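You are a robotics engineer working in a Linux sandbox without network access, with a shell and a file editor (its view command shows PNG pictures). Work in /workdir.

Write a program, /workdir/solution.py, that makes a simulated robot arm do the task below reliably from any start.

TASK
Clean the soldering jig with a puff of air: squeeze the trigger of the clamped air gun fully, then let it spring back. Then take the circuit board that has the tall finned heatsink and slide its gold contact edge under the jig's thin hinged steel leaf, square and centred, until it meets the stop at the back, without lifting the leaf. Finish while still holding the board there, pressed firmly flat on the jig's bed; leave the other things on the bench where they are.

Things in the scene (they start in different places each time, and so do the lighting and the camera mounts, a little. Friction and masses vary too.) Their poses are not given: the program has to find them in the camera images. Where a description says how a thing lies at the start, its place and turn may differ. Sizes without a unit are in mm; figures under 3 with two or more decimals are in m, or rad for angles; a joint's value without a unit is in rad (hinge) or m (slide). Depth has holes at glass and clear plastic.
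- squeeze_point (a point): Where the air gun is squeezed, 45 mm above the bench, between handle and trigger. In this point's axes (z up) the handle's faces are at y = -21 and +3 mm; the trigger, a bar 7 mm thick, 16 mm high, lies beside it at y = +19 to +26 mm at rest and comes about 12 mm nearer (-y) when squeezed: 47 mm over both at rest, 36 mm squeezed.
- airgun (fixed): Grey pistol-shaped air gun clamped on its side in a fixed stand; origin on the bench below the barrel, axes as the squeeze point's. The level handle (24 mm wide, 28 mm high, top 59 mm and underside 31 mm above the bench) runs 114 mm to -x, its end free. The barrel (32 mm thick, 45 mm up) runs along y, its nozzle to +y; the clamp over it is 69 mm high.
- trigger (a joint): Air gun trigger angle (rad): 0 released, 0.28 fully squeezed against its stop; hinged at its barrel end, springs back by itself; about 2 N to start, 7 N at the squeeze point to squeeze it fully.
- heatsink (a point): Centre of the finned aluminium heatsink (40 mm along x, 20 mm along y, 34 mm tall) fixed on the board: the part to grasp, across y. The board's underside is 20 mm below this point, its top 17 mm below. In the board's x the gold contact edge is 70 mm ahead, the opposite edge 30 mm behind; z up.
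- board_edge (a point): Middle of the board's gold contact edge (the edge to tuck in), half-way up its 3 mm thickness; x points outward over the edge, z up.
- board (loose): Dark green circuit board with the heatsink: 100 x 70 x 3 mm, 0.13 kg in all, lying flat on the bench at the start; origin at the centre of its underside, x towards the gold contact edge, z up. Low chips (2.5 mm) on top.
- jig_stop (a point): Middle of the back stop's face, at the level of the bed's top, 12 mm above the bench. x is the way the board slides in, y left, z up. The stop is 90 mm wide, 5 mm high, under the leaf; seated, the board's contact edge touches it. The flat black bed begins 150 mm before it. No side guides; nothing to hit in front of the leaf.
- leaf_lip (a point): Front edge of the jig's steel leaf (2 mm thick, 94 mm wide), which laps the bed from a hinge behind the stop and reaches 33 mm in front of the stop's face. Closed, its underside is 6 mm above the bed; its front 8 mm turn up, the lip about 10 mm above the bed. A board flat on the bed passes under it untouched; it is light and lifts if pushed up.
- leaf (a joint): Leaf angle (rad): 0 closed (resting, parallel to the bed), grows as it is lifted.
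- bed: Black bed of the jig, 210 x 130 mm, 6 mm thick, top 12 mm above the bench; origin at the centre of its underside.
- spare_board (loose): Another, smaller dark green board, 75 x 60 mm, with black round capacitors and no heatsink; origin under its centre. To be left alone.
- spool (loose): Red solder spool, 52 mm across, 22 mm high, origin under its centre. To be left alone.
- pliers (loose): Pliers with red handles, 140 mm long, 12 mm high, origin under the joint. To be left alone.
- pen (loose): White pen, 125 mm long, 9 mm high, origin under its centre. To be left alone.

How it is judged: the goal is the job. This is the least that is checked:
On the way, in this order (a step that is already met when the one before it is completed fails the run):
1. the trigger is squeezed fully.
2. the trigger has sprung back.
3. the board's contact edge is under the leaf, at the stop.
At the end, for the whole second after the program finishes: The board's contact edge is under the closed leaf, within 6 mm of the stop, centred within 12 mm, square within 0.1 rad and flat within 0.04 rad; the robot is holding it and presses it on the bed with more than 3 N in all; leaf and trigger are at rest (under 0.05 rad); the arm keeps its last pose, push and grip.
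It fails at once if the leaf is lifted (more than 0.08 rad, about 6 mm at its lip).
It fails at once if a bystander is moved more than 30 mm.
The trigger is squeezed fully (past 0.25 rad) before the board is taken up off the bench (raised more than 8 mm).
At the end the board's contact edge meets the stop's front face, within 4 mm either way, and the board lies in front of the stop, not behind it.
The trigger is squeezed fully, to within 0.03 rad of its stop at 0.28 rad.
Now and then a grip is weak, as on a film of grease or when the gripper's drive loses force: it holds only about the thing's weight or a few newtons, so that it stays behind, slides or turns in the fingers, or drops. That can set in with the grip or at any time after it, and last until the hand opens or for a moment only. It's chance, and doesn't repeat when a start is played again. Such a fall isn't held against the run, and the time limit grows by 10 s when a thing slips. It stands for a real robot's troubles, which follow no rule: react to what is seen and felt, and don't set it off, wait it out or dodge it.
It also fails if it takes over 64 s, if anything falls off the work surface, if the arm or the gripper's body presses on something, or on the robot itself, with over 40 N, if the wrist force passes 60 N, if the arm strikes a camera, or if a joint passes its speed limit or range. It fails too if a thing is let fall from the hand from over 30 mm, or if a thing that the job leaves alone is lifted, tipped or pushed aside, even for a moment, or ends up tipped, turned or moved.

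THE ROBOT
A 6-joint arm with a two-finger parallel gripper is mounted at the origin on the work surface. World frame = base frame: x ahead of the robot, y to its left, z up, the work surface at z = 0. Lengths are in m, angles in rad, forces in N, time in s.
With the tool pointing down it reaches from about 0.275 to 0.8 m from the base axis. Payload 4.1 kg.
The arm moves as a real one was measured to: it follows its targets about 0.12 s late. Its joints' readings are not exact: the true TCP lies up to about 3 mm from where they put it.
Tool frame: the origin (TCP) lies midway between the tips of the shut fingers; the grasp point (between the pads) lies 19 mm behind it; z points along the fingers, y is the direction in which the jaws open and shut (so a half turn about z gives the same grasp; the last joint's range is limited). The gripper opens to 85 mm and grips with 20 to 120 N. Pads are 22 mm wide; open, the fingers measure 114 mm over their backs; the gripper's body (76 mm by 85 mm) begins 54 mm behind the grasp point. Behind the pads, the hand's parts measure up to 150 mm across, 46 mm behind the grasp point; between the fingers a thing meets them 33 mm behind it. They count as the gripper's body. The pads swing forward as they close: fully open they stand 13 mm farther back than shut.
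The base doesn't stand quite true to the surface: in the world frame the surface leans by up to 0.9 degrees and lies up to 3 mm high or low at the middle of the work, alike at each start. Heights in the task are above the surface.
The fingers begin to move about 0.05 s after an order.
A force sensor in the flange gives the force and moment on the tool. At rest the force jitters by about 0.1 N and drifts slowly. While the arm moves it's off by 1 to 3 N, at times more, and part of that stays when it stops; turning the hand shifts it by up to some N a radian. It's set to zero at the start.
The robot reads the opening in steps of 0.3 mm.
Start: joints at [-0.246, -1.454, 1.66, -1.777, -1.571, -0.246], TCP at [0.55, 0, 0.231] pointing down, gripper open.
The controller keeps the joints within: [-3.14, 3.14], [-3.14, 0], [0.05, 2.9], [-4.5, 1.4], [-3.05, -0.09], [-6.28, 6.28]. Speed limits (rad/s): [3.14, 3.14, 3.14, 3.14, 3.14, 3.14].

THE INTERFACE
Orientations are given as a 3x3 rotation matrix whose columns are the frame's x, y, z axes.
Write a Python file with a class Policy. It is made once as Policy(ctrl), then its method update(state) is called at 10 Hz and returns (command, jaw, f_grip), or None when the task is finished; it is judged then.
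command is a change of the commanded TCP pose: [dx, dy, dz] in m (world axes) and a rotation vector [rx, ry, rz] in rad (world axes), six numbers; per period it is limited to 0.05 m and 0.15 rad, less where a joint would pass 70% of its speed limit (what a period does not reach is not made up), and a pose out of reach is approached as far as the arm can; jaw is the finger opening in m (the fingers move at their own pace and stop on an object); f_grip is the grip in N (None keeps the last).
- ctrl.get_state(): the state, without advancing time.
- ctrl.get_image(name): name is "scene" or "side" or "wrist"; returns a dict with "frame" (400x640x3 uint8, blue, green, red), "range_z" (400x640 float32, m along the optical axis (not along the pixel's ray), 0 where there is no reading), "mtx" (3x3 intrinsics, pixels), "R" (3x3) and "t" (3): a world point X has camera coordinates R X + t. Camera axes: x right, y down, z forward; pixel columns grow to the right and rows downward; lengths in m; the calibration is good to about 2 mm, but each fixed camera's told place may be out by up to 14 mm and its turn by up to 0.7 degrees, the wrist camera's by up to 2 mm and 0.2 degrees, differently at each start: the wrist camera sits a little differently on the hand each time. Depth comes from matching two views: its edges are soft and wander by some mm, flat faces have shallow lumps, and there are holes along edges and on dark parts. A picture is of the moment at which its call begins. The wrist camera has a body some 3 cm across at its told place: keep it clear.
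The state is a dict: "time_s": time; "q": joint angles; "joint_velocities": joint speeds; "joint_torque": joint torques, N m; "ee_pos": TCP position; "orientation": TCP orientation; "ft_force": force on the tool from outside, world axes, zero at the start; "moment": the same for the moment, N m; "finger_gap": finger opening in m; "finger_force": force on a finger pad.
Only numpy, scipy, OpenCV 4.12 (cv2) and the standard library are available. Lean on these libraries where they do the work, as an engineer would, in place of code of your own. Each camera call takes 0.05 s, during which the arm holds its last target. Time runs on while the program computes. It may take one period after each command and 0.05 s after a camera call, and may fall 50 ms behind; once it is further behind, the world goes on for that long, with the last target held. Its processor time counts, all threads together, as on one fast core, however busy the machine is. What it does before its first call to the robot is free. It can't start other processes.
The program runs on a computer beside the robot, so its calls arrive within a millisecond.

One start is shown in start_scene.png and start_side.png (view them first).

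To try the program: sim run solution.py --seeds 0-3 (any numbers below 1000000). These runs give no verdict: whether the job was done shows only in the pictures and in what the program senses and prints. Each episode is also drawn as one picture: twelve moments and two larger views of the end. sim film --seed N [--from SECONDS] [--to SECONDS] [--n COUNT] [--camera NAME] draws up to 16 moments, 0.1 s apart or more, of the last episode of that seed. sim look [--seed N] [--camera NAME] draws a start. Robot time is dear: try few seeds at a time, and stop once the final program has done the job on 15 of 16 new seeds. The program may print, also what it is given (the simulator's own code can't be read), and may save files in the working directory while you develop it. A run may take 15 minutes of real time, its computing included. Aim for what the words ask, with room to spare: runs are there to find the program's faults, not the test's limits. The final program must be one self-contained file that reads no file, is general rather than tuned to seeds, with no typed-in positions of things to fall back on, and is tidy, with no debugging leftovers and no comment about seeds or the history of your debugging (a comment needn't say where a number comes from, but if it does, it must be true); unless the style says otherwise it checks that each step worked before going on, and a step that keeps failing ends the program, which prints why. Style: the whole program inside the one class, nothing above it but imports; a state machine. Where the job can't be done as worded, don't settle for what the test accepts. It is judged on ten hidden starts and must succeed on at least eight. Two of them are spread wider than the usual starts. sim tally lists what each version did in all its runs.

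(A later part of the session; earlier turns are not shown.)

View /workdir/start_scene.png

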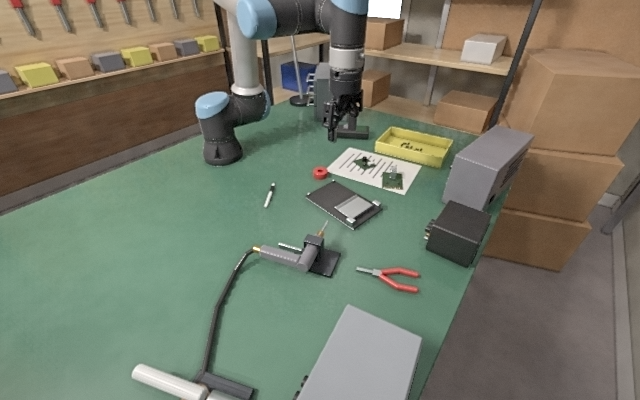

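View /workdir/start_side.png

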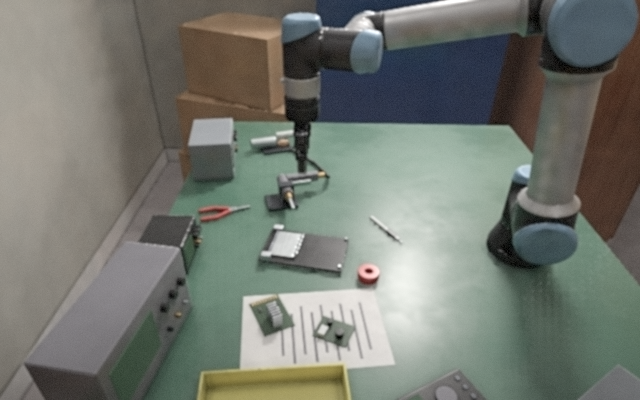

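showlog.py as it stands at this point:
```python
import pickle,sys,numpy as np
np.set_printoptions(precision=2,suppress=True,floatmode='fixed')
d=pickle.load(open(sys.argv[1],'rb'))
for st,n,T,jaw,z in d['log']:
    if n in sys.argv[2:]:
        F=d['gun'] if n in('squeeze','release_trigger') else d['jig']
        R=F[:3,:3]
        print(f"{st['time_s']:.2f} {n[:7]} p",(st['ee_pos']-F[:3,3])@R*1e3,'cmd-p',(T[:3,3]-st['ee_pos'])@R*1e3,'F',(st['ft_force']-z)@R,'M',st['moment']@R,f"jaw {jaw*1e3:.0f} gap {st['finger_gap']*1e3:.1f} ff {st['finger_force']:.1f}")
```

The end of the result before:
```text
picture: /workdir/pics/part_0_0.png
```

```bash
cd /workdir; sim film --seed 0 --from 12 --to 15 --n 12 --camera wrist
```

View /workdir/pics/part_0_1.png

```text
picture: /workdir/pics/part_1_0.png
```

```text
The path /workdir/pics/part_0_1.png does not exist. Please provide a valid path.
```

View /workdir/pics/part_1_0.png

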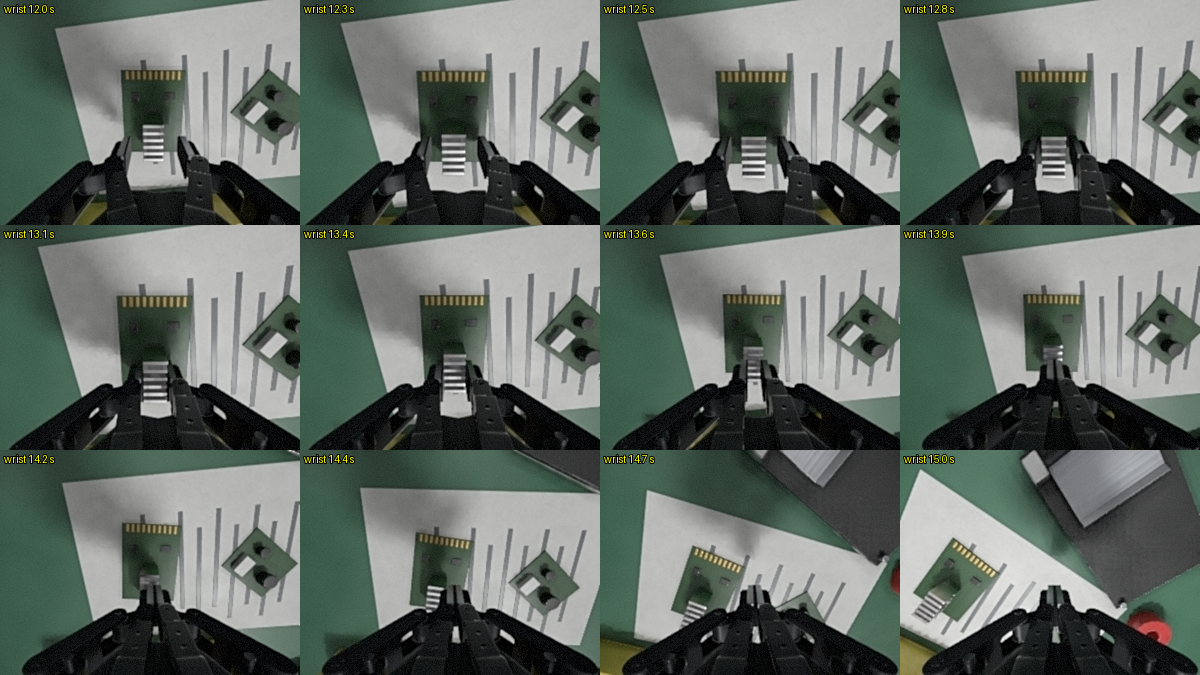

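```bash
cd /workdir; cat > devtail.py <<'E'


import pickle as _pk, os as _os, time as _t
_Base = Policy
class _Ctl:
    def __init__(s, c, o): s.c, s.o = c, o
    def get_image(s, n):
        m = s.c.get_image(n); _pk.dump(("img", s.o.state, s.o.running.__name__, m, s.o.poses()), s.o.f); return m
    def get_state(s): return s.c.get_state()
class Policy(_Base):
    def __init__(s, ctrl):
        s.name = f"/workdir/data/run_{_t.time_ns() // 1000 % 10**11}_{_os.getpid()}.pkl"
        s.f = open(s.name, "wb"); s.seq = []; s.last = None
        super().__init__(_Ctl(ctrl, s)); s.raw = ctrl
    def poses(s): return dict(gun=s.gun, jig=s.jig, board=s.board, in_hand=s.in_hand)
    def hook(s, out): return out
    def update(s, st):
        if not s.seq: print(s.name)
        out = super().update(st)
        n = s.running.__name__ if s.running else None
        if out is not None: out = s.hook(out)
        _pk.dump(("log", st, n, s.target, s.jaw, s.force_zero, s.poses()), s.f); s.f.flush()
        if n != s.last: s.seq.append(f"{n}@{st['time_s']:.1f}"); s.last = n
        if out is None: print(" ".join(s.seq))
        return out
E
cat > rl.py <<'E'
import pickle
def load(fn):
    log,imgs=[],[]
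    with open(fn,'rb') as f:
        while True:
            try: r=pickle.load(f)
            except Exception: break
            (log if r[0]=='log' else imgs).append(r[1:])
    return log,imgs
E
cat > showlog.py <<'E'
import sys,numpy as np
from rl import load
np.set_printoptions(precision=2,suppress=True,floatmode='fixed')
log,_=load(sys.argv[1])
for st,n,T,jaw,z,d in log:
    if n in sys.argv[2:]:
        F=d['gun'] if n in('squeeze','release_trigger') else d['board'] if n in('grasp','lift') else d['jig']
        R=F[:3,:3]
        print(f"{st['time_s']:.2f} {n[:7]} p",(st['ee_pos']-F[:3,3])@R*1e3,'cmd-p',(T[:3,3]-st['ee_pos'])@R*1e3,'F',(st['ft_force']-z)@R,'M',st['moment']@R,f"jaw {jaw*1e3:.0f} gap {st['finger_gap']*1e3:.1f} ff {st['finger_force']:.1f}")
E
cat solution.py devtail.py > dev.py; cat >> dev.py <<'E'
    def hook(s,out):
        if s.running.__name__ in('land','carry') and (s.state['finger_gap']<0.015 or np.linalg.norm(s.force())>40): print('abort'); return None
        return out
E
sim run dev.py --seeds 0; python3 showlog.py $(ls -t data/run*|head -1) squeeze release_trigger grasp carry land
```

```text
seed 0: ran (24.57 s, 0.28 s of it while the program computed)
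  peaks (forces smoothed over 0.04 s; joint_speed as a share of its limit): {'wrist_N': 24.4, 'joint_speed': 0.51}
  printed:
    /workdir/data/run_14697132048_4634.pkl
    survey@0.0 sight_gun@0.9 squeeze@3.0 release_trigger@5.8 sight_jig@7.1 sight_board@8.9 grasp@10.9 carry@13.0 land@16.0 None@23.2
seed 0 drawn, picture: /workdir/pics/film_5_0.png
1 run
2.96 squeeze p [ -2.69   0.49 137.25] cmd-p [ -0.06  -0.94 -17.43] F [0.26 0.46 0.16] M [-0.01 -0.04 -0.00] jaw 85 gap 85.1 ff 0.0
3.17 squeeze p [ -2.40   0.08 134.53] cmd-p [ -0.51  -2.18 -47.09] F [-0.05  0.08  1.57] M [-0.00 -0.04  0.00] jaw 85 gap 85.1 ff 0.0
3.27 squeeze p [ -2.13  -1.01 118.87] cmd-p [ -0.87  -1.99 -48.87] F [0.55 0.11 2.87] M [-0.00 -0.03 -0.01] jaw 85 gap 85.1 ff 0.0
3.38 squeeze p [-2.65 -2.02 92.90] cmd-p [ -0.35  -0.98 -25.93] F [0.00 0.00 0.00] M [-0.01 -0.02  0.00] jaw 85 gap 85.1 ff 0.0
3.48 squeeze p [-3.19 -2.55 74.75] cmd-p [  0.19  -0.45 -15.38] F [ 0.55  0.93 -0.33] M [-0.02 -0.00 -0.01] jaw 85 gap 85.1 ff 0.0
3.58 squeeze p [-3.06 -2.91 67.23] cmd-p [  0.06  -0.09 -17.73] F [0.69 0.43 1.59] M [-0.03 -0.01  0.01] jaw 85 gap 85.1 ff 0.0
3.67 squeeze p [-2.92 -3.06 59.83] cmd-p [ -0.08   0.06 -20.20] F [-0.02  0.67  1.92] M [-0.00 -0.01  0.01] jaw 85 gap 85.1 ff 0.0
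3.77 squeeze p [-2.92 -3.05 50.58] cmd-p [ -0.08   0.05 -18.54] F [0.81 0.12 2.20] M [-0.02 -0.03  0.02] jaw 85 gap 85.1 ff 0.0
3.88 squeeze p [-2.98 -2.99 41.16] cmd-p [ -0.02  -0.01 -12.16] F [1.14 1.05 1.59] M [-0.01 -0.00 -0.01] jaw 85 gap 85.1 ff 0.0
3.98 squeeze p [-3.05 -2.94 33.75] cmd-p [ 0.05 -0.06 -4.75] F [0.58 0.56 1.13] M [-0.02 -0.01  0.00] jaw 85 gap 85.1 ff 0.0
4.08 squeeze p [-3.10 -2.91 30.01] cmd-p [ 0.10 -0.09 -1.01] F [0.69 0.79 1.54] M [ 0.00 -0.01 -0.01] jaw 85 gap 85.1 ff 0.0
4.17 squeeze p [-3.05 -2.96 29.13] cmd-p [ 0.05 -0.04 -0.13] F [0.65 0.85 1.69] M [ 0.00 -0.03  0.00] jaw 85 gap 85.1 ff 0.0
4.28 squeeze p [-3.01 -2.98 29.02] cmd-p [ 0.01 -0.02 -0.02] F [0.90 0.89 1.82] M [-0.01 -0.02  0.00] jaw 46 gap 85.1 ff 0.0
4.38 squeeze p [-3.00 -2.99 29.01] cmd-p [-0.00 -0.01 -0.01] F [0.91 0.85 1.66] M [-0.00 -0.02 -0.01] jaw 46 gap 79.4 ff 0.0
4.47 squeeze p [-2.99 -3.00 29.01] cmd-p [-0.01 -0.00 -0.01] F [0.81 1.15 1.43] M [-0.01 -0.04 -0.00] jaw 46 gap 65.8 ff 0.0
4.58 squeeze p [-2.94 -2.80 29.04] cmd-p [-0.06 -0.20 -0.04] F [-0.30  5.18  5.51] M [1.18 0.20 0.06] jaw 46 gap 51.1 ff 2.1
4.67 squeeze p [-2.84 -2.63 29.18] cmd-p [-0.16 -0.37 -0.18] F [-0.75  5.40  5.79] M [1.23 0.26 0.08] jaw 46 gap 46.0 ff 2.3
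4.78 squeeze p [-2.84 -2.62 29.19] cmd-p [-0.16 -0.38 -0.19] F [-0.78  5.11  5.97] M [1.23 0.24 0.08] jaw 44 gap 46.0 ff 2.3
4.88 squeeze p [-2.79 -2.59 29.23] cmd-p [-0.21 -0.41 -0.23] F [-0.62  5.59  6.56] M [1.36 0.21 0.08] jaw 42 gap 44.2 ff 2.5
4.97 squeeze p [-2.75 -2.55 29.26] cmd-p [-0.25 -0.45 -0.26] F [-0.46  6.04  6.74] M [1.48 0.15 0.08] jaw 40 gap 42.1 ff 2.7
5.08 squeeze p [-2.69 -2.51 29.29] cmd-p [-0.31 -0.49 -0.29] F [-0.02  6.45  7.30] M [1.62 0.08 0.09] jaw 38 gap 40.1 ff 3.0
5.17 squeeze p [-2.64 -2.45 29.32] cmd-p [-0.36 -0.55 -0.32] F [-0.05  6.88  7.84] M [ 1.74 -0.02  0.07] jaw 36 gap 38.0 ff 3.2
5.28 squeeze p [-2.59 -2.96 29.49] cmd-p [-0.41 -0.04 -0.49] F [1.85 1.17 4.82] M [ 0.32 -0.43 -0.04] jaw 34 gap 36.2 ff 6.8
5.38 squeeze p [-2.57 -3.41 29.62] cmd-p [-0.43  0.41 -0.62] F [ 2.50 -1.23  5.09] M [-0.32 -0.61 -0.06] jaw 32 gap 35.0 ff 23.9
5.47 squeeze p [-2.57 -3.41 29.62] cmd-p [-0.43  0.41 -0.62] F [ 2.55 -1.36  6.07] M [-0.33 -0.62 -0.07] jaw 30 gap 35.0 ff 23.9
5.58 squeeze p [-2.57 -3.41 29.63] cmd-p [-0.43  0.41 -0.63] F [ 2.74 -1.27  5.74] M [-0.32 -0.61 -0.07] jaw 28 gap 35.0 ff 23.9
5.67 squeeze p [-2.57 -3.41 29.63] cmd-p [-0.43  0.41 -0.63] F [ 2.90 -1.31  6.15] M [-0.34 -0.62 -0.07] jaw 26 gap 35.0 ff 23.9
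5.78 release p [-2.57 -3.41 29.63] cmd-p [-0.43  0.41 -0.63] F [ 2.70 -1.33  6.39] M [-0.33 -0.62 -0.07] jaw 85 gap 35.0 ff 23.9
5.88 release p [-2.79 -2.71 29.23] cmd-p [-0.21 -0.29 -0.23] F [-0.73  5.03  2.31] M [1.20 0.38 0.08] jaw 85 gap 40.9 ff 2.5
5.97 release p [-3.11 -2.58 28.69] cmd-p [ 0.11 -0.42  0.31] F [0.85 1.79 0.45] M [ 0.28 -0.05  0.01] jaw 85 gap 55.5 ff 0.7
6.08 release p [-2.99 -2.96 28.97] cmd-p [-0.01 -0.04  0.03] F [0.58 0.79 1.52] M [-0.01 -0.02  0.01] jaw 85 gap 69.9 ff 0.0
6.17 release p [-2.99 -3.00 29.00] cmd-p [-0.01 -0.00 -0.00] F [0.66 0.90 1.27] M [-0.01 -0.02 -0.00] jaw 85 gap 83.3 ff 0.0
6.28 release p [-2.99 -3.00 29.01] cmd-p [-0.01 -0.00 -0.01] F [0.71 0.92 1.40] M [-0.01 -0.03 -0.00] jaw 85 gap 85.1 ff 0.0
6.38 release p [-3.00 -3.00 29.00] cmd-p [ 0.47  0.47 17.34] F [0.87 1.02 0.98] M [-0.01 -0.03 -0.00] jaw 85 gap 85.1 ff 0.0
6.47 release p [-3.18 -2.68 31.68] cmd-p [ 1.68  1.18 52.82] F [-0.02  1.07 -0.20] M [ 0.00 -0.01 -0.00] jaw 85 gap 85.1 ff 0.0
6.58 release p [-2.76 -2.25 48.04] cmd-p [ 2.29  1.78 74.62] F [-0.52  0.21 -1.41] M [ 0.00 -0.01 -0.01] jaw 85 gap 85.1 ff 0.0
6.67 release p [-1.31 -1.87 80.61] cmd-p [ 1.31  1.87 59.39] F [0.99 0.19 1.23] M [-0.03 -0.03  0.01] jaw 85 gap 85.1 ff 0.0
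6.78 release p [  0.05  -1.31 114.88] cmd-p [-0.05  1.31 25.12] F [0.40 0.22 2.96] M [-0.01 -0.03 -0.02] jaw 85 gap 85.1 ff 0.0
6.88 release p [  0.47  -0.66 134.49] cmd-p [-0.47  0.66  5.51] F [1.05 0.59 4.17] M [-0.00 -0.03 -0.01] jaw 85 gap 85.1 ff 0.0
6.97 release p [  0.21  -0.20 139.26] cmd-p [-0.21  0.20  0.74] F [0.50 0.77 1.64] M [-0.01 -0.02 -0.00] jaw 85 gap 85.1 ff 0.0
10.88 grasp p [  0.64   0.48 100.82] cmd-p [ -0.18  -0.10 -13.16] F [8.89 6.76 1.76] M [ 0.23 -0.34 -0.07] jaw 46 gap 85.1 ff 0.0
11.03 grasp p [ 0.53  0.72 98.76] cmd-p [ -0.37  -0.59 -35.58] F [9.38 7.04 3.33] M [ 0.24 -0.36 -0.07] jaw 46 gap 79.4 ff 0.0
11.12 grasp p [ 0.26  0.90 86.95] cmd-p [ -0.26  -0.90 -36.95] F [9.19 6.45 3.43] M [ 0.25 -0.33 -0.08] jaw 46 gap 65.8 ff 0.0
11.22 grasp p [ 0.16  0.33 67.33] cmd-p [ -0.16  -0.33 -17.33] F [8.23 7.02 0.97] M [ 0.22 -0.35 -0.07] jaw 46 gap 51.1 ff 0.0
11.32 grasp p [ 0.15 -0.23 54.01] cmd-p [-0.15  0.23 -4.01] F [9.13 5.90 0.01] M [ 0.22 -0.33 -0.06] jaw 46 gap 46.0 ff 0.0
11.43 grasp p [ 0.06 -0.17 50.53] cmd-p [-0.06  0.17 -0.53] F [8.98 7.21 0.89] M [ 0.23 -0.32 -0.07] jaw 46 gap 46.0 ff 0.0
11.53 grasp p [ 0.01 -0.05 50.06] cmd-p [-0.01  0.05 -1.90] F [0.00 0.00 0.00] M [ 0.24 -0.33 -0.07] jaw 46 gap 46.0 ff 0.0
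11.62 grasp p [-0.02  0.03 49.72] cmd-p [ 0.02 -0.03 -6.44] F [-0.03 -0.24  0.75] M [ 0.25 -0.32 -0.07] jaw 46 gap 46.0 ff 0.0
11.72 grasp p [-0.04  0.09 47.84] cmd-p [  0.04  -0.09 -11.45] F [0.28 0.32 1.08] M [ 0.25 -0.32 -0.07] jaw 46 gap 46.0 ff 0.0
11.82 grasp p [-0.05  0.10 43.44] cmd-p [  0.05  -0.10 -14.94] F [ 0.21 -0.47  0.87] M [ 0.23 -0.32 -0.08] jaw 46 gap 46.0 ff 0.0
11.93 grasp p [-0.02  0.04 36.93] cmd-p [  0.02  -0.04 -16.32] F [0.52 0.47 0.75] M [ 0.24 -0.33 -0.06] jaw 46 gap 46.0 ff 0.0
12.03 grasp p [-0.03  0.06 29.40] cmd-p [  0.03  -0.06 -15.69] F [ 0.70  0.00 -0.20] M [ 0.24 -0.34 -0.08] jaw 46 gap 46.0 ff 0.0
12.12 grasp p [-0.01  0.03 21.70] cmd-p [  0.01  -0.03 -12.86] F [0.40 0.58 0.05] M [ 0.23 -0.33 -0.07] jaw 46 gap 46.0 ff 0.0
12.22 grasp p [-0.00  0.01 14.92] cmd-p [ 0.00 -0.01 -7.92] F [-0.20 -0.19  0.44] M [ 0.23 -0.32 -0.07] jaw 46 gap 46.0 ff 0.0
12.32 grasp p [ 0.03 -0.08  9.98] cmd-p [-0.03  0.08 -2.98] F [-0.66 -0.25 -0.02] M [ 0.23 -0.32 -0.07] jaw 46 gap 46.0 ff 0.0
12.43 grasp p [ 0.03 -0.09  7.62] cmd-p [-0.03  0.09 -0.62] F [-0.35 -0.16 -0.40] M [ 0.24 -0.33 -0.06] jaw 46 gap 46.0 ff 0.0
12.53 grasp p [ 0.01 -0.04  7.08] cmd-p [-0.01  0.04 -0.08] F [-0.21  0.14  0.05] M [ 0.24 -0.33 -0.07] jaw 46 gap 46.0 ff 0.0
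12.62 grasp p [-0.00 -0.01  7.01] cmd-p [ 0.00  0.01 -0.01] F [-0.11  0.29  0.26] M [ 0.25 -0.33 -0.07] jaw 0 gap 46.0 ff 0.0
12.72 grasp p [-0.01 -0.00  7.00] cmd-p [0.01 0.00 0.00] F [-0.39  0.17  0.18] M [ 0.25 -0.33 -0.08] jaw 0 gap 40.1 ff 0.0
12.82 grasp p [-0.01  0.00  7.01] cmd-p [ 0.01 -0.00 -0.01] F [-0.24  0.34  0.10] M [ 0.26 -0.32 -0.06] jaw 0 gap 25.2 ff 0.0
12.93 grasp p [-0.05  0.16  7.23] cmd-p [ 0.05 -0.16 -0.23] F [0.03 0.54 2.58] M [ 0.25 -0.33 -0.05] jaw 0 gap 19.0 ff 62.1
13.03 carry p [ -8.74 241.79   6.44] cmd-p [-0.14 -0.07  3.74] F [ 0.44 -0.06  2.21] M [-0.24 -0.28 -0.06] jaw 0 gap 19.0 ff 62.0
13.18 carry p [ -8.97 241.65   6.83] cmd-p [ 0.11  0.13 12.83] F [-0.11 -0.01 -1.80] M [-0.27 -0.28 -0.06] jaw 0 gap 19.0 ff 61.5
13.28 carry p [ -9.09 241.56  10.54] cmd-p [ 0.25  0.28 20.44] F [-0.36 -0.04 -3.35] M [-0.27 -0.29 -0.07] jaw 0 gap 19.0 ff 61.5
13.38 carry p [ -9.01 241.66  18.86] cmd-p [ 0.19  0.23 21.61] F [-0.07  0.80 -2.74] M [-0.27 -0.29 -0.06] jaw 0 gap 19.0 ff 61.5
13.47 carry p [ -8.88 241.81  29.27] cmd-p [ 0.07  0.11 15.17] F [-0.70  0.18 -1.28] M [-0.25 -0.29 -0.07] jaw 0 gap 19.0 ff 61.5
13.57 carry p [ -8.76 241.94  38.27] cmd-p [-0.06 -0.02  6.16] F [ 0.28 -0.27 -1.58] M [-0.28 -0.30 -0.07] jaw 0 gap 19.0 ff 61.5
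13.68 carry p [ -8.75 241.97  43.00] cmd-p [-0.07 -0.05  1.44] F [ 0.07  0.21 -1.14] M [-0.26 -0.29 -0.08] jaw 0 gap 19.0 ff 61.5
13.78 carry p [ -8.83 241.92  44.13] cmd-p [ 0.02 -0.01  0.30] F [ 0.15  0.07 -1.74] M [-0.26 -0.30 -0.07] jaw 0 gap 19.0 ff 61.5
13.88 carry p [ -8.87 241.90  44.28] cmd-p [-0.90 -2.14  0.16] F [ 0.02  0.24 -1.74] M [-0.25 -0.30 -0.07] jaw 0 gap 19.0 ff 61.5
14.03 carry p [ -9.07 241.50  44.29] cmd-p [-3.39 -7.88  0.18] F [-0.02  0.29 -1.92] M [-0.22 -0.31 -0.05] jaw 0 gap 19.0 ff 61.5
14.12 carry p [-10.11 239.17  44.25] cmd-p [ -6.57 -15.16   0.24] F [ 0.17  1.21 -1.55] M [-0.18 -0.32 -0.07] jaw 0 gap 19.0 ff 61.5
14.22 carry p [-12.58 233.48  44.29] cmd-p [ -9.64 -22.07   0.25] F [ 0.31  1.88 -1.63] M [-0.17 -0.32 -0.07] jaw 0 gap 19.0 ff 61.5
14.32 carry p [-16.56 224.35  44.33] cmd-p [-12.30 -28.04   0.25] F [ 0.25  1.94 -1.91] M [-0.18 -0.32 -0.07] jaw 0 gap 19.0 ff 61.5
14.43 carry p [-21.82 212.20  44.42] cmd-p [-14.54 -32.96   0.22] F [-0.45  1.85 -2.19] M [-0.17 -0.31 -0.07] jaw 0 gap 19.0 ff 61.5
14.53 carry p [-28.22 197.49  44.50] cmd-p [-16.31 -36.82   0.21] F [ 0.15  3.20 -0.76] M [-0.14 -0.30 -0.06] jaw 0 gap 19.0 ff 61.5
14.62 carry p [-35.52 180.74  44.59] cmd-p [-17.60 -39.64   0.18] F [-0.49  2.52 -1.76] M [-0.14 -0.27 -0.06] jaw 0 gap 19.0 ff 61.4
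14.72 carry p [-43.51 162.43  44.69] cmd-p [-18.43 -41.39   0.14] F [-0.48  2.51 -1.17] M [-0.13 -0.27 -0.07] jaw 0 gap 19.0 ff 61.4
14.82 carry p [-51.97 143.06  44.78] cmd-p [-18.78 -42.09   0.12] F [-2.66  4.79 -1.26] M [-0.11 -0.27 -0.06] jaw 0 gap 19.0 ff 61.4
14.93 carry p [-60.70 123.15  44.87] cmd-p [-18.66 -41.74   0.09] F [-1.49  4.07 -2.49] M [-0.09 -0.23 -0.06] jaw 0 gap 19.0 ff 61.4
15.03 carry p [-69.46 103.19  44.95] cmd-p [-18.06 -40.35   0.07] F [-2.95  4.85 -2.38] M [-0.07 -0.20 -0.06] jaw 0 gap 19.0 ff 61.4
15.12 carry p [-78.04  83.68  45.03] cmd-p [-16.98 -37.92   0.06] F [-3.99  6.60 -1.56] M [-0.09 -0.17 -0.03] jaw 0 gap 19.0 ff 61.4
15.22 carry p [-86.24  65.11  45.08] cmd-p [-15.41 -34.44   0.05] F [-3.62  7.63 -1.59] M [-0.06 -0.16 -0.03] jaw 0 gap 19.0 ff 61.4
15.32 carry p [-93.79  48.01  45.13] cmd-p [-13.40 -29.94   0.04] F [-5.77  7.15 -2.70] M [-0.06 -0.12 -0.04] jaw 0 gap 19.0 ff 61.4
15.43 carry p [-100.53   32.84   45.15] cmd-p [-10.88 -24.38   0.06] F [-3.82  7.73 -1.14] M [-0.07 -0.12 -0.03] jaw 0 gap 19.0 ff 61.4
15.53 carry p [-106.19   20.12   45.17] cmd-p [ -7.92 -17.80   0.06] F [-5.93  7.10 -2.06] M [-0.08 -0.10 -0.02] jaw 0 gap 19.0 ff 61.4
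15.62 carry p [-110.57   10.32   45.17] cmd-p [ -4.49 -10.16   0.06] F [-4.80  8.12 -1.56] M [-0.08 -0.06 -0.02] jaw 0 gap 19.0 ff 61.4
15.72 carry p [-113.44    3.94   45.17] cmd-p [-1.62 -3.77  0.07] F [-5.69  7.69 -1.35] M [-0.08 -0.05 -0.02] jaw 0 gap 19.0 ff 61.4
15.82 carry p [-114.67    1.05   45.22] cmd-p [-0.39 -0.88  0.02] F [-6.66  7.66 -1.74] M [-0.05 -0.05 -0.02] jaw 0 gap 19.0 ff 61.4
15.93 carry p [-115.06    0.31   45.17] cmd-p [ 0.00 -0.15  0.07] F [-6.67  8.27 -2.00] M [ 0.00 -0.06 -0.02] jaw 0 gap 19.0 ff 61.4
16.02 land p [-115.13    0.18   45.15] cmd-p [ 0.07 -0.01 -3.36] F [-6.44  8.04 -1.48] M [-0.00 -0.07 -0.02] jaw 0 gap 19.0 ff 61.4
16.18 land p [-115.07    0.17   44.58] cmd-p [  0.01  -0.01 -10.35] F [-6.59  8.08 -1.12] M [-0.00 -0.08 -0.02] jaw 0 gap 19.0 ff 61.4
16.27 land p [-115.07    0.20   41.21] cmd-p [  0.02  -0.04 -14.53] F [-6.27  7.54 -0.98] M [-0.00 -0.08 -0.01] jaw 0 gap 19.0 ff 61.4
16.38 land p [-115.04    0.19   34.83] cmd-p [ -0.02  -0.02 -11.60] F [-6.79  6.91 -1.38] M [-0.02 -0.07 -0.01] jaw 0 gap 19.0 ff 61.4
16.48 land p [-115.19    0.15   28.13] cmd-p [ 0.14  0.02 -4.89] F [-6.52  8.03 -1.74] M [ 0.00 -0.07 -0.02] jaw 0 gap 19.0 ff 61.4
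16.57 land p [-115.23    0.13   24.38] cmd-p [ 0.17  0.03 -1.14] F [-6.74  7.64 -1.81] M [-0.01 -0.07 -0.03] jaw 0 gap 19.0 ff 61.4
16.68 land p [-115.22    0.14   23.33] cmd-p [ 0.16  0.03 -0.10] F [-6.77  7.94 -1.30] M [-0.00 -0.07 -0.02] jaw 0 gap 19.0 ff 61.4
16.77 land p [-115.17    0.15   23.17] cmd-p [ 0.11  0.01 -0.24] F [0.00 0.00 0.00] M [-0.01 -0.07 -0.02] jaw 0 gap 19.0 ff 61.4
16.88 land p [-115.15    0.16   23.11] cmd-p [ 0.09  0.01 -0.47] F [ 0.14  0.13 -0.06] M [-0.02 -0.07 -0.01] jaw 0 gap 19.0 ff 61.4
16.98 land p [-115.15    0.16   22.87] cmd-p [ 0.09  0.01 -0.54] F [ 0.04 -0.26 -0.07] M [-0.02 -0.07 -0.02] jaw 0 gap 19.0 ff 61.4
17.07 land p [-115.16    0.15   22.58] cmd-p [ 0.10  0.01 -0.55] F [0.09 0.10 0.12] M [-0.00 -0.07 -0.01] jaw 0 gap 19.0 ff 61.4
17.18 land p [-115.16    0.16   22.28] cmd-p [ 0.10  0.01 -0.55] F [ 0.14 -0.02  0.16] M [-0.02 -0.07 -0.03] jaw 0 gap 19.0 ff 61.4
17.27 land p [-115.16    0.15   21.98] cmd-p [ 0.10  0.01 -0.55] F [ 0.30 -0.08 -0.06] M [-0.02 -0.07 -0.02] jaw 0 gap 19.0 ff 61.4
17.38 land p [-115.15    0.15   21.68] cmd-p [ 0.10  0.01 -0.55] F [ 0.37 -0.43 -0.13] M [-0.03 -0.08 -0.02] jaw 0 gap 19.0 ff 61.4
17.48 land p [-115.15    0.16   21.39] cmd-p [ 0.10  0.01 -0.55] F [ 0.19 -0.19 -0.22] M [-0.04 -0.07 -0.01] jaw 0 gap 19.0 ff 61.4
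17.57 land p [-115.16    0.15   21.09] cmd-p [ 0.10  0.01 -0.55] F [-0.09 -0.66 -0.39] M [-0.03 -0.06 -0.02] jaw 0 gap 19.0 ff 61.4
17.68 land p [-115.16    0.15   20.79] cmd-p [ 0.10  0.01 -0.55] F [-0.05 -0.61 -0.49] M [-0.04 -0.07 -0.02] jaw 0 gap 19.0 ff 61.4
17.77 land p [-115.16    0.16   20.49] cmd-p [ 0.10  0.01 -0.55] F [ 0.04 -0.17 -0.27] M [-0.02 -0.06 -0.02] jaw 0 gap 19.0 ff 61.4
17.88 land p [-115.15    0.15   20.19] cmd-p [ 0.10  0.01 -0.56] F [-0.01 -0.15 -0.42] M [-0.03 -0.06 -0.00] jaw 0 gap 19.0 ff 61.4
17.98 land p [-115.15    0.15   19.89] cmd-p [ 0.09  0.01 -0.55] F [-0.12 -0.03  0.15] M [-0.01 -0.06 -0.02] jaw 0 gap 19.0 ff 61.4
18.07 land p [-115.16    0.16   19.58] cmd-p [ 0.10  0.01 -0.55] F [0.36 0.06 0.21] M [-0.01 -0.07 -0.01] jaw 0 gap 19.0 ff 61.4
18.18 land p [-115.15    0.16   19.29] cmd-p [ 0.09  0.01 -0.56] F [ 0.51 -0.01 -0.23] M [-0.03 -0.08 -0.02] jaw 0 gap 19.0 ff 61.4
18.27 land p [-115.11    0.16   19.02] cmd-p [ 0.06 -0.00 -0.58] F [-0.62 -0.08  3.00] M [-0.07  0.07 -0.03] jaw 0 gap 19.0 ff 61.9
18.38 land p [-114.92    0.18   18.93] cmd-p [-0.14 -0.01 -0.47] F [-1.69 -0.03  8.64] M [-0.26  0.43 -0.05] jaw 0 gap 19.0 ff 62.6
18.48 land p [-114.75    0.18   18.89] cmd-p [-0.31 -0.02 -0.37] F [-2.05 -0.37 11.94] M [-0.39  0.67 -0.06] jaw 0 gap 19.0 ff 63.0
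18.57 land p [-114.71    0.18   18.89] cmd-p [-0.34 -0.02 -0.32] F [-2.06 -0.45 11.84] M [-0.39  0.65 -0.07] jaw 0 gap 19.0 ff 63.0
18.68 land p [-114.72    0.18   18.90] cmd-p [-0.33 -0.02 -0.29] F [-1.04 -0.32  9.91] M [-0.33  0.41 -0.06] jaw 0 gap 19.0 ff 62.9
18.77 land p [-114.72    0.18   18.92] cmd-p [-0.33 -0.02 -0.28] F [-0.61 -0.42  8.32] M [-0.28  0.21 -0.07] jaw 0 gap 19.0 ff 62.6
18.88 land p [-114.74    0.17   18.93] cmd-p [-0.32 -0.01 -0.27] F [-0.04 -0.43  7.34] M [-0.25  0.09 -0.06] jaw 0 gap 19.0 ff 62.5
18.98 land p [-114.74    0.17   18.93] cmd-p [ 2.68 -0.01 -0.27] F [ 0.12 -0.55  6.85] M [-0.23  0.01 -0.05] jaw 0 gap 19.0 ff 62.4
19.12 land p [-114.28    0.14   18.93] cmd-p [ 5.23  0.03 -0.24] F [-2.10 -0.77  9.11] M [-0.34  0.54 -0.06] jaw 0 gap 19.0 ff 62.7
19.23 land p [-112.05    0.17   18.94] cmd-p [ 5.99 -0.00 -0.22] F [-2.09  0.05  8.53] M [-0.28  0.48 -0.07] jaw 0 gap 19.0 ff 62.7
19.32 land p [-109.20    0.17   18.95] cmd-p [ 6.14 -0.00 -0.22] F [-1.95 -0.46  7.18] M [-0.30  0.46 -0.05] jaw 0 gap 19.0 ff 62.7
19.43 land p [-106.22    0.17   18.97] cmd-p [ 6.16 -0.00 -0.23] F [-1.80  0.01  7.31] M [-0.29  0.46 -0.06] jaw 0 gap 19.0 ff 62.7
19.52 land p [-103.23    0.17   18.98] cmd-p [ 6.17 -0.00 -0.22] F [-1.56 -0.45  7.61] M [-0.28  0.46 -0.06] jaw 0 gap 19.0 ff 62.7
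19.62 land p [-100.23    0.17   19.01] cmd-p [ 6.17 -0.01 -0.23] F [-1.83  0.38  7.62] M [-0.28  0.47 -0.05] jaw 0 gap 19.0 ff 62.7
19.73 land p [-97.22   0.17  19.03] cmd-p [ 6.16 -0.00 -0.23] F [-2.16 -0.21  7.75] M [-0.29  0.45 -0.07] jaw 0 gap 19.0 ff 62.7
19.82 land p [-94.23   0.17  19.04] cmd-p [ 6.17 -0.01 -0.23] F [-2.14 -0.55  7.15] M [-0.29  0.46 -0.06] jaw 0 gap 19.0 ff 62.7
19.93 land p [-91.22   0.17  19.06] cmd-p [ 6.17 -0.00 -0.23] F [-1.85 -0.41  7.81] M [-0.28  0.45 -0.07] jaw 0 gap 19.0 ff 62.7
20.02 land p [-88.23   0.17  19.07] cmd-p [ 6.17 -0.00 -0.23] F [-1.86 -0.13  7.49] M [-0.28  0.44 -0.07] jaw 0 gap 19.0 ff 62.7
20.12 land p [-85.23   0.17  19.09] cmd-p [ 6.17 -0.00 -0.23] F [-1.85 -0.40  7.61] M [-0.28  0.44 -0.06] jaw 0 gap 19.0 ff 62.7
20.23 land p [-82.23   0.17  19.10] cmd-p [ 6.17 -0.01 -0.24] F [-2.36 -0.36  7.18] M [-0.29  0.44 -0.06] jaw 0 gap 19.0 ff 62.7
20.32 land p [-79.22   0.17  19.13] cmd-p [ 3.57 -0.01 -0.25] F [-1.51 -0.04  7.24] M [-0.28  0.44 -0.06] jaw 0 gap 19.0 ff 62.7
20.43 land p [-76.67   0.17  19.14] cmd-p [ 1.41 -0.00 -0.25] F [-1.25 -0.29  7.05] M [-0.28  0.39 -0.06] jaw 0 gap 19.0 ff 62.6
20.52 land p [-75.64   0.16  19.15] cmd-p [ 0.78  0.00 -0.24] F [-1.37 -0.32  7.77] M [-0.28  0.44 -0.06] jaw 0 gap 19.0 ff 62.7
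20.62 land p [-75.14   0.17  19.16] cmd-p [ 0.68 -0.00 -0.24] F [-1.47  0.05  7.01] M [-0.26  0.42 -0.05] jaw 0 gap 19.0 ff 62.6
20.73 land p [-74.73   0.17  19.16] cmd-p [ 0.68 -0.00 -0.23] F [-1.72  0.09  6.75] M [-0.26  0.40 -0.06] jaw 0 gap 19.0 ff 62.6
20.82 land p [-74.33   0.17  19.17] cmd-p [ 0.67 -0.00 -0.23] F [-1.68 -0.38  7.08] M [-0.24  0.40 -0.05] jaw 0 gap 19.0 ff 62.6
20.93 land p [-73.93   0.17  19.18] cmd-p [ 0.67 -0.00 -0.24] F [-1.90 -0.16  6.45] M [-0.25  0.41 -0.05] jaw 0 gap 19.0 ff 62.5
21.02 land p [-73.54   0.17  19.17] cmd-p [ 0.68 -0.00 -0.22] F [-1.86  0.10  6.70] M [-0.24  0.39 -0.04] jaw 0 gap 19.0 ff 62.5
21.12 land p [-73.15   0.17  19.18] cmd-p [ 0.69 -0.01 -0.22] F [-1.74 -0.14  6.69] M [-0.25  0.39 -0.05] jaw 0 gap 19.0 ff 62.5
21.23 land p [-72.74   0.17  19.18] cmd-p [ 0.69 -0.01 -0.22] F [-1.22 -0.23  6.68] M [-0.23  0.38 -0.05] jaw 0 gap 19.0 ff 62.5
21.32 land p [-72.35   0.17  19.18] cmd-p [ 0.69 -0.00 -0.22] F [-1.60 -0.09  6.43] M [-0.23  0.39 -0.06] jaw 0 gap 19.0 ff 62.4
21.43 land p [-71.95   0.17  19.19] cmd-p [ 0.69 -0.00 -0.22] F [-1.50  0.38  6.54] M [-0.22  0.38 -0.05] jaw 0 gap 19.0 ff 62.4
21.52 land p [-71.55   0.17  19.19] cmd-p [ 0.70 -0.00 -0.22] F [-1.85  0.44  6.27] M [-0.23  0.36 -0.04] jaw 0 gap 19.0 ff 62.4
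21.62 land p [-71.15   0.17  19.20] cmd-p [ 0.69 -0.00 -0.22] F [-1.58  0.02  6.12] M [-0.23  0.36 -0.05] jaw 0 gap 19.0 ff 62.4
21.73 land p [-70.75   0.17  19.19] cmd-p [ 0.70 -0.00 -0.22] F [-1.47  0.06  6.35] M [-0.22  0.36 -0.05] jaw 0 gap 19.0 ff 62.4
21.82 land p [-70.35   0.17  19.20] cmd-p [ 0.69 -0.01 -0.22] F [-1.18  0.20  6.20] M [-0.23  0.36 -0.04] jaw 0 gap 19.0 ff 62.4
21.93 land p [-69.96   0.17  19.20] cmd-p [ 0.70 -0.00 -0.21] F [-1.60  0.19  6.58] M [-0.22  0.36 -0.06] jaw 0 gap 19.0 ff 62.4
22.02 land p [-69.61   0.18  19.19] cmd-p [ 0.75 -0.01 -0.18] F [-4.15  0.28  8.82] M [-0.26  1.00 -0.08] jaw 0 gap 19.0 ff 62.6
22.12 land p [-69.47   0.22  19.17] cmd-p [ 1.01 -0.06 -0.08] F [-9.25  0.21 13.18] M [-0.33  2.25 -0.15] jaw 0 gap 19.0 ff 63.2
22.23 land p [-69.36   0.27  19.16] cmd-p [ 0.90 -0.10 -0.02] F [-14.29   0.30  16.98] M [-0.38  3.49 -0.23] jaw 0 gap 19.0 ff 63.7
22.32 land p [-69.28   0.31  19.17] cmd-p [ 0.82 -0.15  0.03] F [-17.35   0.19  18.95] M [-0.41  4.24 -0.30] jaw 0 gap 19.0 ff 63.8
22.43 land p [-69.28   0.31  19.18] cmd-p [ 0.83 -0.15  0.08] F [-16.83   0.32  17.88] M [-0.39  4.16 -0.30] jaw 0 gap 19.0 ff 63.8
22.52 land p [-69.29   0.32  19.19] cmd-p [ 0.83 -0.15  0.11] F [-16.18   0.34  15.77] M [-0.33  3.93 -0.29] jaw 0 gap 19.0 ff 63.6
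22.62 land p [-69.28   0.32  19.21] cmd-p [ 0.82 -0.16  0.12] F [-15.14   0.40  14.45] M [-0.28  3.72 -0.29] jaw 0 gap 19.0 ff 63.4
22.73 land p [-69.29   0.32  19.21] cmd-p [ 0.83 -0.15  0.13] F [-14.86   0.43  13.23] M [-0.26  3.58 -0.27] jaw 0 gap 19.0 ff 63.2
22.82 land p [-69.29   0.32  19.21] cmd-p [ 0.84 -0.15  0.13] F [-14.63   1.09  12.64] M [-0.22  3.50 -0.28] jaw 0 gap 19.0 ff 63.1
22.93 land p [-69.29   0.32  19.22] cmd-p [ 0.83 -0.16  0.13] F [-14.22   0.88  12.82] M [-0.20  3.46 -0.27] jaw 0 gap 19.0 ff 63.1
23.02 land p [-69.29   0.32  19.22] cmd-p [ 0.83 -0.15  0.14] F [-14.20   0.85  12.55] M [-0.20  3.44 -0.27] jaw 0 gap 19.0 ff 63.0
23.12 land p [-69.29   0.31  19.22] cmd-p [ 0.84 -0.15  0.14] F [-14.27   0.63  12.51] M [-0.19  3.38 -0.29] jaw 0 gap 19.0 ff 63.0
```

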